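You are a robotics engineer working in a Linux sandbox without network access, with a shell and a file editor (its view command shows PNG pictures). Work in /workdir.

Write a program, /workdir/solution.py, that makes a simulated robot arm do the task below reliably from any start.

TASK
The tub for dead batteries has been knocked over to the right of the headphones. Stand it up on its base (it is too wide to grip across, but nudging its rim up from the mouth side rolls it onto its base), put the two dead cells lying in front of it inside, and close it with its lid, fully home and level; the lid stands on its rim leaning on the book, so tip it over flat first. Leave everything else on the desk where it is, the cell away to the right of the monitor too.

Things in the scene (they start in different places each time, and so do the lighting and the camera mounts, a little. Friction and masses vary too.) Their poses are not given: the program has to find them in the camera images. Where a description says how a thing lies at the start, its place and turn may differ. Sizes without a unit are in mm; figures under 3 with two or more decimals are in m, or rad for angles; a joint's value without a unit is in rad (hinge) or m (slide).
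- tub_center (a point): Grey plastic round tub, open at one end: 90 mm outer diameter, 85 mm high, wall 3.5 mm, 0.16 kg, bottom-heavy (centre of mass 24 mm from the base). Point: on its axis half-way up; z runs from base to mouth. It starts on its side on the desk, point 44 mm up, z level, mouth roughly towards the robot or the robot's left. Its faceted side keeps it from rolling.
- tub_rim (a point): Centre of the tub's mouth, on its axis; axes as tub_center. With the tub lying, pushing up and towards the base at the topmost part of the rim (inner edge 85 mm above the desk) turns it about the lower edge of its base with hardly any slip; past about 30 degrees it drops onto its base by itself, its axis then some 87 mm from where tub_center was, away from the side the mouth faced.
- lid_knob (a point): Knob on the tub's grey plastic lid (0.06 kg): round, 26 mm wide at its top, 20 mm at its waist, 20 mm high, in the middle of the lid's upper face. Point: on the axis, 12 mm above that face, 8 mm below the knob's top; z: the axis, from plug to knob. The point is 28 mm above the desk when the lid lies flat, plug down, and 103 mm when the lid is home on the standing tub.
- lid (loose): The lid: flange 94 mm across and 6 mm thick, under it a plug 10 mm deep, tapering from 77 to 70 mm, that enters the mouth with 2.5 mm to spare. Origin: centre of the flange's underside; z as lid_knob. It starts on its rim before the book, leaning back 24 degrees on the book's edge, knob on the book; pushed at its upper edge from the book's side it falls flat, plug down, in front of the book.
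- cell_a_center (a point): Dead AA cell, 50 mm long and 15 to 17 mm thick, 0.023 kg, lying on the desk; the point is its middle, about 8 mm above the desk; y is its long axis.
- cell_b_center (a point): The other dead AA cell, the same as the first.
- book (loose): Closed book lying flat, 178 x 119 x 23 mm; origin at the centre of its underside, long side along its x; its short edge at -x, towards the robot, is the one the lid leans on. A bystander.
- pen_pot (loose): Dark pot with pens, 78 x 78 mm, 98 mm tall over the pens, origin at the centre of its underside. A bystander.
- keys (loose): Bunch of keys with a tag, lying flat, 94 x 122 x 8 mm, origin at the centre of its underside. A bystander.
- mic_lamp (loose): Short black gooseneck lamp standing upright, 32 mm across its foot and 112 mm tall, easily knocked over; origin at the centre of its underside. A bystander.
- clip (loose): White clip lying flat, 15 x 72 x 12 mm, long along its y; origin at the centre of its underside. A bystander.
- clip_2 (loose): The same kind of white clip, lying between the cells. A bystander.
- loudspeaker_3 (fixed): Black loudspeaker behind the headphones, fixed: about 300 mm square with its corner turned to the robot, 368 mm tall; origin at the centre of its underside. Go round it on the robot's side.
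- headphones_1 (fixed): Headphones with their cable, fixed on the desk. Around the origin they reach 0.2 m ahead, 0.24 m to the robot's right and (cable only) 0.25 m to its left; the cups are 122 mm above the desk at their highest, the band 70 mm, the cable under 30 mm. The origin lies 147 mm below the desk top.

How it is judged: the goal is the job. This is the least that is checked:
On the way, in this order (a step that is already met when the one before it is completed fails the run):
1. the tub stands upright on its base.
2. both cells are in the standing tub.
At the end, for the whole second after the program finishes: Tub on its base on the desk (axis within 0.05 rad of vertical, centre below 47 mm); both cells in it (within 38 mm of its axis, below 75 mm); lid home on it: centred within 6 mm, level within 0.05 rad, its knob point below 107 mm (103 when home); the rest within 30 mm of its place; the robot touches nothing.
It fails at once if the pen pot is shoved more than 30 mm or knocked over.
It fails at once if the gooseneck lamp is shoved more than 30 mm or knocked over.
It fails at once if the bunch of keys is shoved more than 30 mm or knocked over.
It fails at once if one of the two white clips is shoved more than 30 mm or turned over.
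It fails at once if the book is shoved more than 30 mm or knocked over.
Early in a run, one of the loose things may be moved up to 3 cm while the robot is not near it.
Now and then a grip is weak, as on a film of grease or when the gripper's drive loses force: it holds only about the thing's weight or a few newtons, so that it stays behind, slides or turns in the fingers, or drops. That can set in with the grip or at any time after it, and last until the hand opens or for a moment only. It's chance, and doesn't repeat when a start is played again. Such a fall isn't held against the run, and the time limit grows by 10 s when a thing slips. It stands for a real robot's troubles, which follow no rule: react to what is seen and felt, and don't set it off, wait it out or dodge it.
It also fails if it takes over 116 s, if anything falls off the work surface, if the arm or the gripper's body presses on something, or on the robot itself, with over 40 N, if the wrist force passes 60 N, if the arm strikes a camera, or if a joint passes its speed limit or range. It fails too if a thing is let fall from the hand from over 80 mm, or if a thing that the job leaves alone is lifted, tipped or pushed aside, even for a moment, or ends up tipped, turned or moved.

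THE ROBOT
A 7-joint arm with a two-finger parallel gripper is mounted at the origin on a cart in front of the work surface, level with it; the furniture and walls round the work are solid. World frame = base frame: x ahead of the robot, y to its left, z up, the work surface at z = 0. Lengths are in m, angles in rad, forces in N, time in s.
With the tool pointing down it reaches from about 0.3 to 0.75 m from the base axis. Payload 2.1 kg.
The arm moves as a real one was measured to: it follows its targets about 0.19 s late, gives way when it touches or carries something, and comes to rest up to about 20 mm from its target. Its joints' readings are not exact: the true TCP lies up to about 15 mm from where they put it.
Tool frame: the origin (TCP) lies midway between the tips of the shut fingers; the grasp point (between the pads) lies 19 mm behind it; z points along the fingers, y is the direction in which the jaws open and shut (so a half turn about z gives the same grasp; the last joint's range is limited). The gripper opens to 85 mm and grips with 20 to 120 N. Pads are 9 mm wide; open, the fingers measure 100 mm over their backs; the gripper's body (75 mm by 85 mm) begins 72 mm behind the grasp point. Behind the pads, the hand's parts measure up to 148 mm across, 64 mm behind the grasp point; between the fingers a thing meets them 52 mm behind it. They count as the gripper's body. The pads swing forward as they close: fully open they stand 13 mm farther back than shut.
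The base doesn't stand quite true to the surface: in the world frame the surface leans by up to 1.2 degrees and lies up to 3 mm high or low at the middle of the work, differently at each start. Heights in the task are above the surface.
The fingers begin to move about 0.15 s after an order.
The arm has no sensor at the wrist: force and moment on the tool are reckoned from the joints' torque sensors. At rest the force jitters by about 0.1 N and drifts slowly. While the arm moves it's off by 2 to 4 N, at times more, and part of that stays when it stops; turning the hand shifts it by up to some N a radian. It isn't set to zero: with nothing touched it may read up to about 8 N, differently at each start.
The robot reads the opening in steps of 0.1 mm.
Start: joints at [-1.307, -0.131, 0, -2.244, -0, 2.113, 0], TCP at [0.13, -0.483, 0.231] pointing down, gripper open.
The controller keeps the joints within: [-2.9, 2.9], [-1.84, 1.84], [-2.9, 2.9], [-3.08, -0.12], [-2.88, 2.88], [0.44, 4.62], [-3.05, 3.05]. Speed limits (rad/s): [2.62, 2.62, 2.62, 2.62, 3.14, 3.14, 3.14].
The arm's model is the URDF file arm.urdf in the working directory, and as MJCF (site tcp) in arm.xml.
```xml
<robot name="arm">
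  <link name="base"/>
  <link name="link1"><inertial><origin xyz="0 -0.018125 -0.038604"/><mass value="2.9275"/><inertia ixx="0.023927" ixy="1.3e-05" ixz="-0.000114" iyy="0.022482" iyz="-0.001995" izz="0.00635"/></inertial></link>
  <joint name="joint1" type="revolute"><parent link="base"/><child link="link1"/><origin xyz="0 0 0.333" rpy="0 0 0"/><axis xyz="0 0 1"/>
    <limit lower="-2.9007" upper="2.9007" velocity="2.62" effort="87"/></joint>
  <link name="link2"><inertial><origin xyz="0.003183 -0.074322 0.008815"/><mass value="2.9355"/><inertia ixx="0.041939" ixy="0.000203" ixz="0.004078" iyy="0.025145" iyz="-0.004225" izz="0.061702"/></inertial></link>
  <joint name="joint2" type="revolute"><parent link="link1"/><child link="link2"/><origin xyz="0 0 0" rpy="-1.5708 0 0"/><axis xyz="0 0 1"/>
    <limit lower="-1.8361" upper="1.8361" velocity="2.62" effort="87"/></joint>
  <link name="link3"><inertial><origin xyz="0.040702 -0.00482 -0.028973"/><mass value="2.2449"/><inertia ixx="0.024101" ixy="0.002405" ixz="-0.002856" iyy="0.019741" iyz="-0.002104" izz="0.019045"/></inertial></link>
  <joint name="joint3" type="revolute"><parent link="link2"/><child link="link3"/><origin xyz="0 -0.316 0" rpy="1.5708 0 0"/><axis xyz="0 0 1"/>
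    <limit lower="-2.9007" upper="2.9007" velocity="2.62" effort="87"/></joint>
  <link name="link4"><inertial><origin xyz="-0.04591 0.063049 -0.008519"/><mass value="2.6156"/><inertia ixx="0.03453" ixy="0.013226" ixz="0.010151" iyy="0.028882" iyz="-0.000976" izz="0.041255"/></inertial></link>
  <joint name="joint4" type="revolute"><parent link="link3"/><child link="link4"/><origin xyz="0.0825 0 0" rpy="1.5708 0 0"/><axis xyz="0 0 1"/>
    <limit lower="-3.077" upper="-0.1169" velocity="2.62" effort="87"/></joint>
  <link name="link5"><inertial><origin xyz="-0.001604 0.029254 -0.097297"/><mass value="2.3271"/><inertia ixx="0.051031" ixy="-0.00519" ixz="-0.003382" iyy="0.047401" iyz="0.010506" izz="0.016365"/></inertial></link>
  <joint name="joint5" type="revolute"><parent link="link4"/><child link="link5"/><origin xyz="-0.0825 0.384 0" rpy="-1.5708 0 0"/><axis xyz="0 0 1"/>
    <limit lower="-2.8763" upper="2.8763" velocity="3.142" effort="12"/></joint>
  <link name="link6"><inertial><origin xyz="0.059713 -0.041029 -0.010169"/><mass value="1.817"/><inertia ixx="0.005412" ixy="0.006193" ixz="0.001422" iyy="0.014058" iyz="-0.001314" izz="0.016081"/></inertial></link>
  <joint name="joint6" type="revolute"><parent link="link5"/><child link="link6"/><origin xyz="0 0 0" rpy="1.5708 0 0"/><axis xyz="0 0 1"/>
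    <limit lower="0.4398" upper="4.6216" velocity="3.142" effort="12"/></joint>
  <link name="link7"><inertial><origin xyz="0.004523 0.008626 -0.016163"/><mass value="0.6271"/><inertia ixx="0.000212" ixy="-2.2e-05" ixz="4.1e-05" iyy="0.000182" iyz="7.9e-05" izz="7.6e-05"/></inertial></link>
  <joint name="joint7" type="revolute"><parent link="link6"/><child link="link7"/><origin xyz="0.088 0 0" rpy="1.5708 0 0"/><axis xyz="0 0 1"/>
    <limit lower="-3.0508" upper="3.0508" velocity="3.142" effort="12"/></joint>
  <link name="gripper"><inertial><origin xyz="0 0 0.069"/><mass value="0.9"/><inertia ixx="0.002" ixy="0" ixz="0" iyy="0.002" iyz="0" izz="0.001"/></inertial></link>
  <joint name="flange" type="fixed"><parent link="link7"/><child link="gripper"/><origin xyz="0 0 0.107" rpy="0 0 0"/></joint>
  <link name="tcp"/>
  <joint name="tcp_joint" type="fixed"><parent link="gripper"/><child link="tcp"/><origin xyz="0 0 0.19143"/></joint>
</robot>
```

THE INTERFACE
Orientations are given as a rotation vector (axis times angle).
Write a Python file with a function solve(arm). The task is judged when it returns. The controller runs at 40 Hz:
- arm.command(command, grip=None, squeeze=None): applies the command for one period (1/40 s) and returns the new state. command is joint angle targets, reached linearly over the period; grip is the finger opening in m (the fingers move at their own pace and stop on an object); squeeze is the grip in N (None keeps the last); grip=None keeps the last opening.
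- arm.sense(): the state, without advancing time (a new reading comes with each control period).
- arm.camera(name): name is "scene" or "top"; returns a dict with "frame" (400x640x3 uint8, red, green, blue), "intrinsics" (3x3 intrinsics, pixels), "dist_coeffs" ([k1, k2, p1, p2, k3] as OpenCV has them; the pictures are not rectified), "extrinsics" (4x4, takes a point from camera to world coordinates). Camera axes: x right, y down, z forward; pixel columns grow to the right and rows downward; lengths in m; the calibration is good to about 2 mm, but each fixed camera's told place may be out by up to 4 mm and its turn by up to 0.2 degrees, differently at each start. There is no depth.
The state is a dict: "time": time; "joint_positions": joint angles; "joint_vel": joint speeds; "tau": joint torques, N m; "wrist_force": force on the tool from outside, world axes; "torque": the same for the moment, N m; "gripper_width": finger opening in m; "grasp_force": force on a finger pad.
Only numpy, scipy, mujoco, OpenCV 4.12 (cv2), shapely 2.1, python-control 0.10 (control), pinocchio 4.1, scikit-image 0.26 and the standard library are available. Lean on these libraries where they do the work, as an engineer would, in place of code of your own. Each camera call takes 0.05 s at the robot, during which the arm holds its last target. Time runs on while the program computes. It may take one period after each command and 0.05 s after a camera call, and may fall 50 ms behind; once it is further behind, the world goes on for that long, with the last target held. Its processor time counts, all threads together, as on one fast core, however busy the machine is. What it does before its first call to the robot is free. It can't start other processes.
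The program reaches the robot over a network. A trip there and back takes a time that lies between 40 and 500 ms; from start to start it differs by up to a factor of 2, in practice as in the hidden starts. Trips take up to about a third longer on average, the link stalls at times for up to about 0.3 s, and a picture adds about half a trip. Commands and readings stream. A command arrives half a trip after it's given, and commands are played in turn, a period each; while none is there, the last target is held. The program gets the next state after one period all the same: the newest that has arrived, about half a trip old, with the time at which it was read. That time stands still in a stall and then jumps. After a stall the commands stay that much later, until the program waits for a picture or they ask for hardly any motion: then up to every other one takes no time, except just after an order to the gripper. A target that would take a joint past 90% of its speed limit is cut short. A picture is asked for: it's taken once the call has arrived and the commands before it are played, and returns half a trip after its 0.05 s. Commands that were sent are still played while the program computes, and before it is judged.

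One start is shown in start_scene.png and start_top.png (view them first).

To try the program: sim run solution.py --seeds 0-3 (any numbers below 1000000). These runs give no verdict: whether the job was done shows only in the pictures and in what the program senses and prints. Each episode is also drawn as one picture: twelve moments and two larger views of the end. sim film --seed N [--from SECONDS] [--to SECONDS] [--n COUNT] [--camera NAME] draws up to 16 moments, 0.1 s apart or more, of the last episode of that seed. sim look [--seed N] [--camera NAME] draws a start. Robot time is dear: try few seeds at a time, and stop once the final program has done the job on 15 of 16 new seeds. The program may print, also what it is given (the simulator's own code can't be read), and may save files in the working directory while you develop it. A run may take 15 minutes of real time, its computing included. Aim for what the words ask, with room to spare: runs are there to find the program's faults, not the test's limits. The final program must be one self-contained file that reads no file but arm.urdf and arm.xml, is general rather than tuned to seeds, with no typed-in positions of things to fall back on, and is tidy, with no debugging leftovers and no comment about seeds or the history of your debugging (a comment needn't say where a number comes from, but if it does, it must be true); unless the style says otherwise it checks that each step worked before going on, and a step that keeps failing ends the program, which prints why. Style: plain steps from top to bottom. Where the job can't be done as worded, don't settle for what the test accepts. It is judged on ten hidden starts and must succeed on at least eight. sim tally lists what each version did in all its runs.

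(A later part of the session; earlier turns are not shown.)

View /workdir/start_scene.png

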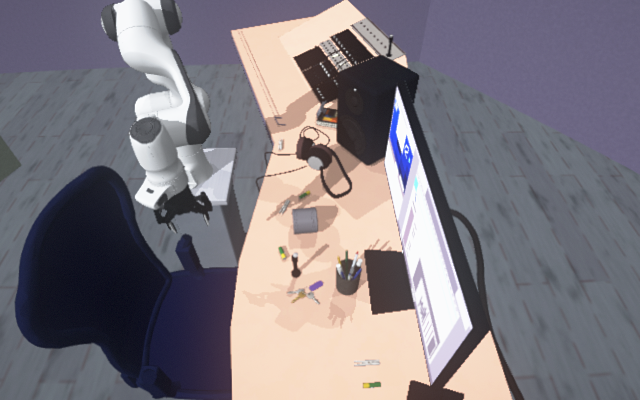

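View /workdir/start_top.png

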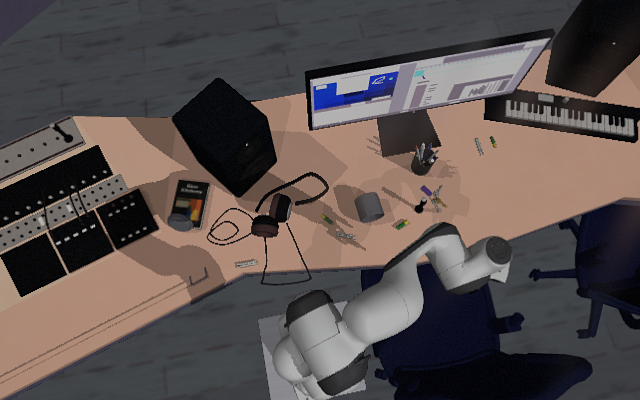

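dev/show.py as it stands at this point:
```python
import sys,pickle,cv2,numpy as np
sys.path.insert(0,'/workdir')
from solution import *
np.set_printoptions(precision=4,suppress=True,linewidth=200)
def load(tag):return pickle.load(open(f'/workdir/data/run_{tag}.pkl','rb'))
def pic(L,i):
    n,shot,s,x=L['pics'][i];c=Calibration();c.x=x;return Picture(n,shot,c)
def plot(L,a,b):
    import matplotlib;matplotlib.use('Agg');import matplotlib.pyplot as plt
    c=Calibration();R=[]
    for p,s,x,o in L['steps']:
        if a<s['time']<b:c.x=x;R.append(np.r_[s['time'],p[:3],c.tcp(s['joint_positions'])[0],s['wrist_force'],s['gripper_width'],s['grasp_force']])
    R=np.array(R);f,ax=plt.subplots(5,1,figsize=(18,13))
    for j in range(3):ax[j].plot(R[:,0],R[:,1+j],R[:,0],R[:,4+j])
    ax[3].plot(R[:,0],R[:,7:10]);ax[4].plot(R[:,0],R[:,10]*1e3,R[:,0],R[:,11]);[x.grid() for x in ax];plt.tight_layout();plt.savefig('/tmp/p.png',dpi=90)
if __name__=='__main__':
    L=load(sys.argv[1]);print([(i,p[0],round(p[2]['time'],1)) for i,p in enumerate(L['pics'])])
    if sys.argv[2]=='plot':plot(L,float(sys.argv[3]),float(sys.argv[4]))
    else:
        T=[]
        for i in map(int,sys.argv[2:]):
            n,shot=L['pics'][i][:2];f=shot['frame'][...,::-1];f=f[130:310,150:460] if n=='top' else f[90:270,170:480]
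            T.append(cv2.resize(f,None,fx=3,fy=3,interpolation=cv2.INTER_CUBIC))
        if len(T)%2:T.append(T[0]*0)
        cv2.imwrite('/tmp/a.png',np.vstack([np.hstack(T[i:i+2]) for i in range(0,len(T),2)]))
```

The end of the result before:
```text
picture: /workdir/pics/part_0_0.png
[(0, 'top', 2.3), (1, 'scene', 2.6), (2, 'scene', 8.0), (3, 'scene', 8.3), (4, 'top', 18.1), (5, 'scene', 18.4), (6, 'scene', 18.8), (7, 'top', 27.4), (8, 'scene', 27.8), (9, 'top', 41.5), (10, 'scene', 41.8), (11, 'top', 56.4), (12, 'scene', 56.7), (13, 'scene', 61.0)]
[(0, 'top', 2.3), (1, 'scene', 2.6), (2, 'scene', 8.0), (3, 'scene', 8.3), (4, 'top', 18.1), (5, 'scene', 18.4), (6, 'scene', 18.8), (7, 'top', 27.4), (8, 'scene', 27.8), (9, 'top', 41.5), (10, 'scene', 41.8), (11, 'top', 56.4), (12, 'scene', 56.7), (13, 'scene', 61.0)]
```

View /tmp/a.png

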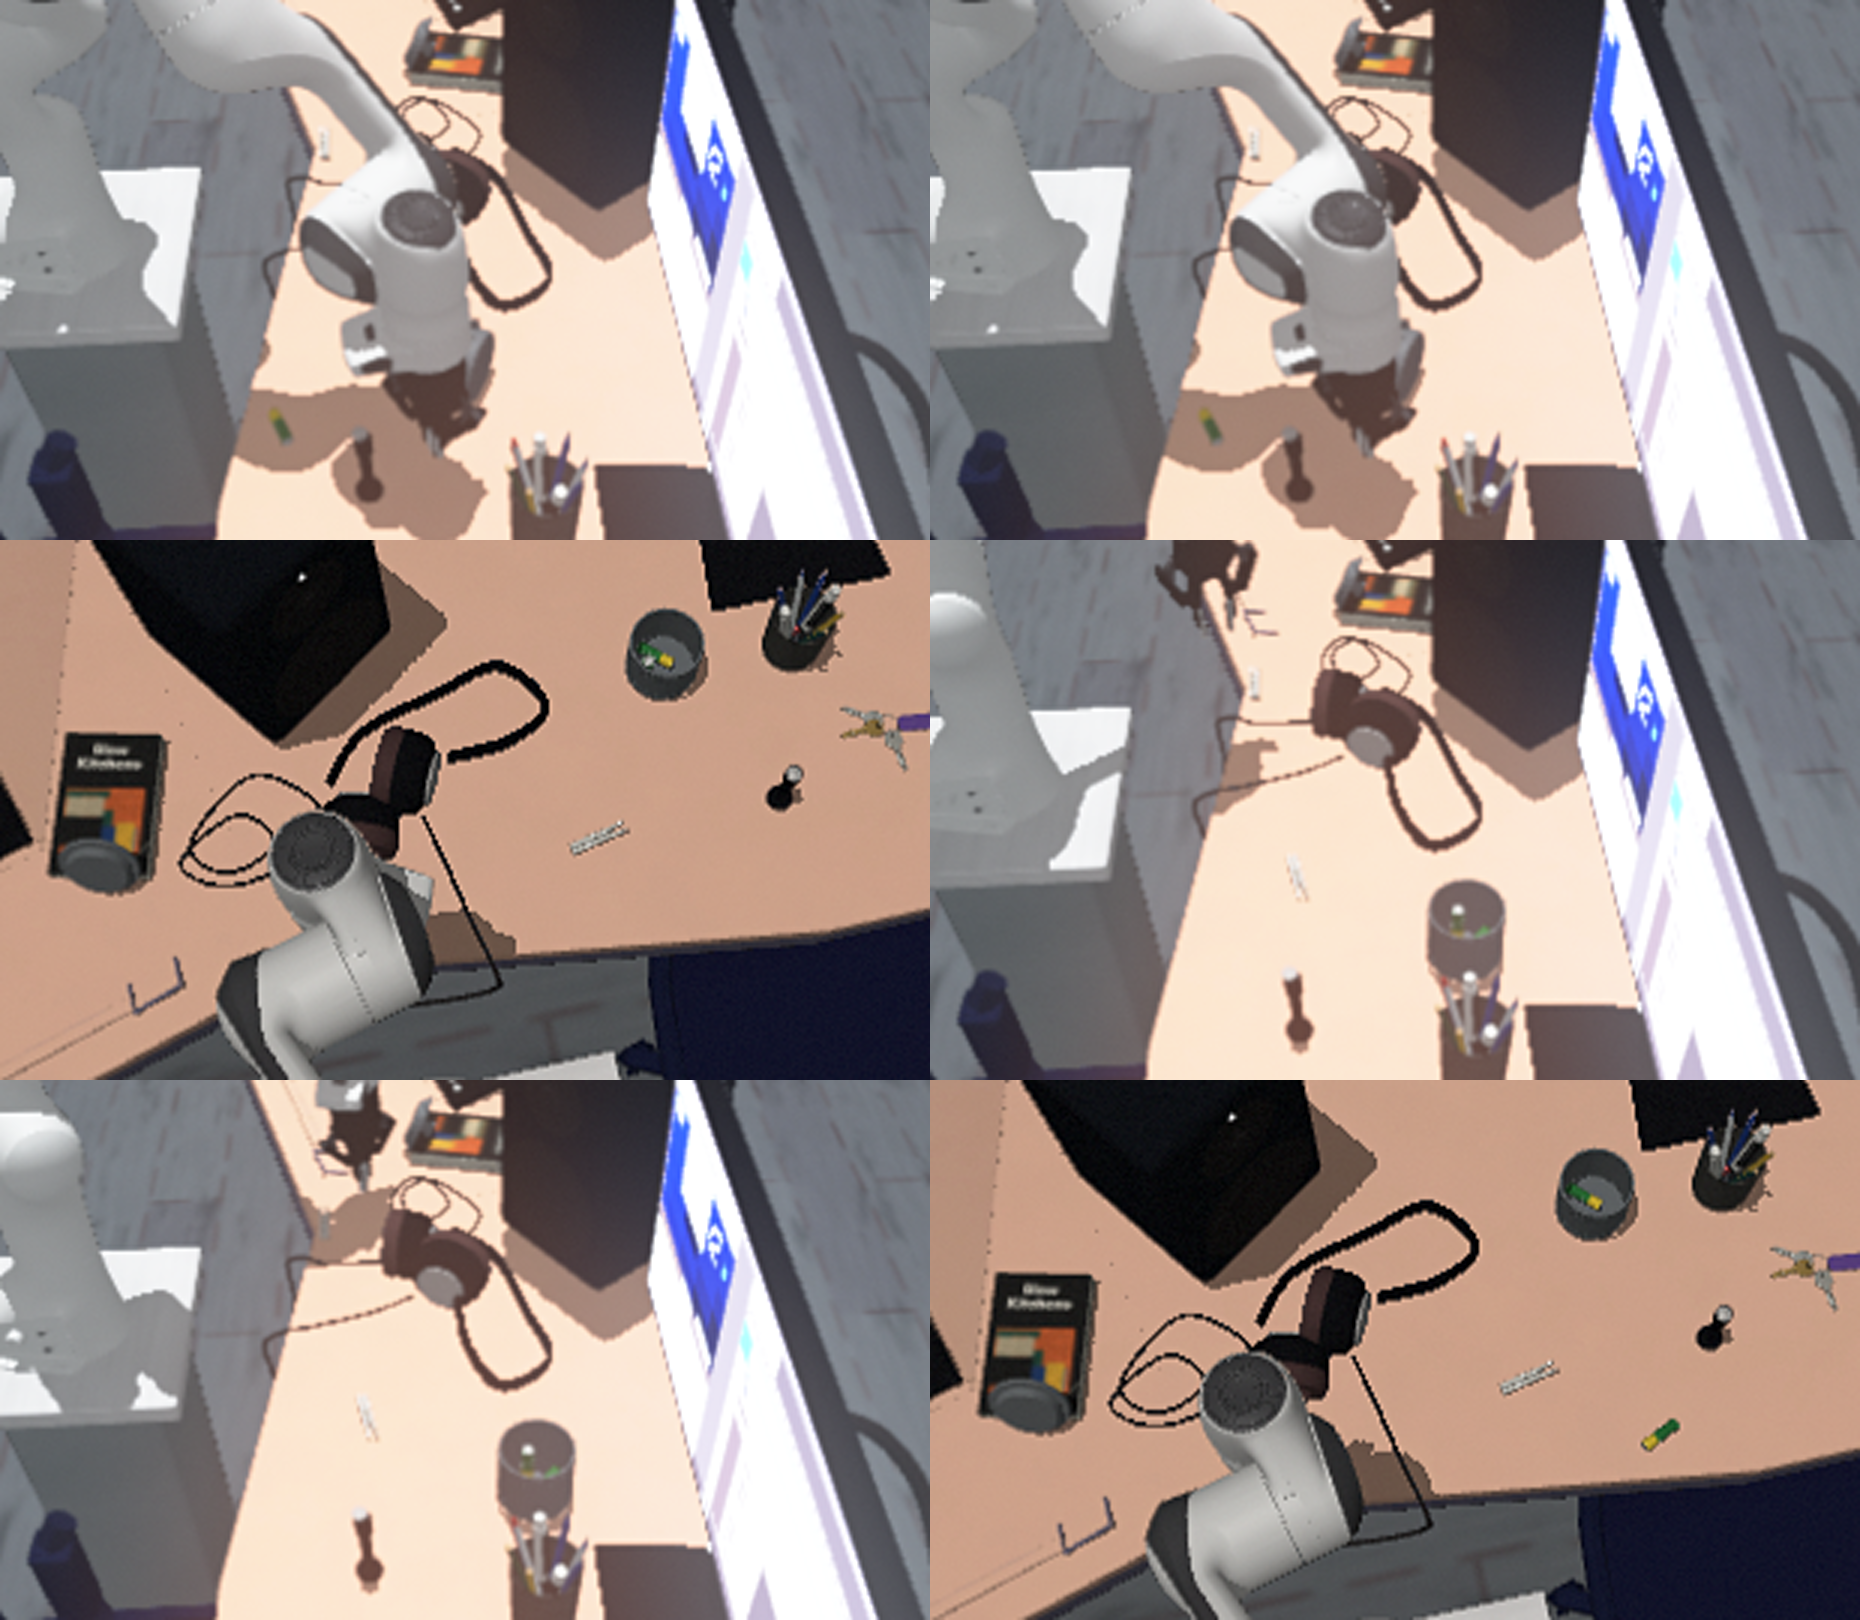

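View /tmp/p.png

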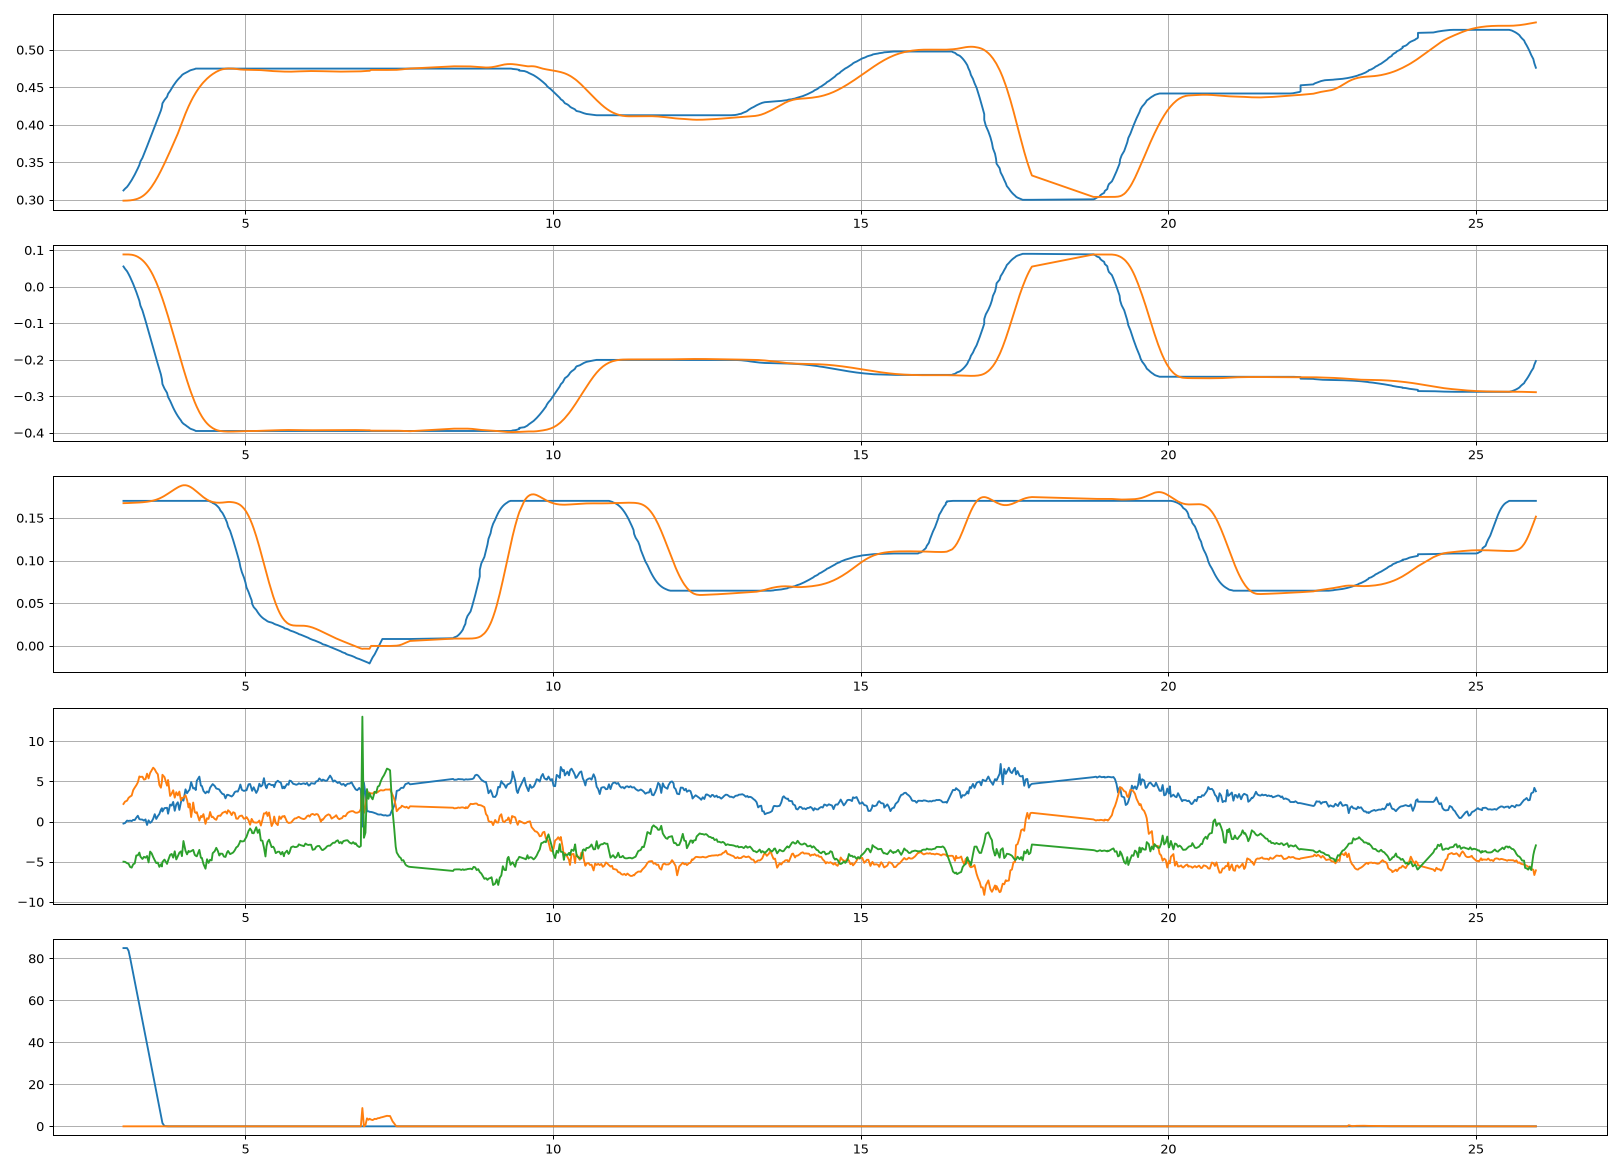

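```bash
cd /workdir/dev; cat > t4.py <<'E'
from show import *
L=load('-0.0114');log,pics=pickle.load(open('/workdir/data/ex1.pkl','rb'))
items=[(L['pics'][i][1],L['pics'][i][2]) for i in(2,13)]+[(pics[i]['scene'],pics[i]['s']) for i in(2,3,10,11)]
T=[]
for shot,s in items:
    c=Calibration();P=Picture('scene',shot,c);p,R=c.tcp(s['joint_positions']);u=P.project(p);f=find_fingertips(P,p,R);print(None if f is None else f-u)
    x,y=int(u[0])-15,int(u[1])-20;col=[]
    for im in(shot['frame'][...,::-1],np.dstack([np.uint8(np.clip(P.warmth*1500+40,0,255))]*3)):
        t=cv2.resize(im[y:y+30,x:x+30],None,fx=10,fy=10,interpolation=0)
        if f is not None:cv2.polylines(t,[cv2.convexHull(np.int32((P.project(FINGERTIPS@R.T+p)+f-u-[x,y]+.5)*10))],True,(0,0,255))
        col.append(t)
    T.append(np.vstack(col))
U=[]
for i in(7,8,9,10,11,12):
    P=pic(L,i);u=P.project(np.array([.599,-.331,.042]));x,y=int(u[0])-18,int(u[1])-18
    t=cv2.resize(L['pics'][i][1]['frame'][y:y+37,x:x+37,::-1],(300,300),interpolation=cv2.INTER_CUBIC)
    for z in(.02,.085):cv2.polylines(t,[np.int32((P.project(round_body([(.0415,z)])+[.599,-.331,0])-[x,y]+.5)*300/37)],True,(0,0,255))
    U.append(t)
cv2.imwrite('/tmp/a.png',np.vstack([np.hstack(T),np.hstack(U)]))
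E
python t4.py
```

View /tmp/a.png

```text
[ 0.  -3.5]
[-1.   -4.75]
[ 0.25 -4.25]
[ 0.   -4.25]
[-1.5  -3.75]
[-1.5 -3.5]
```

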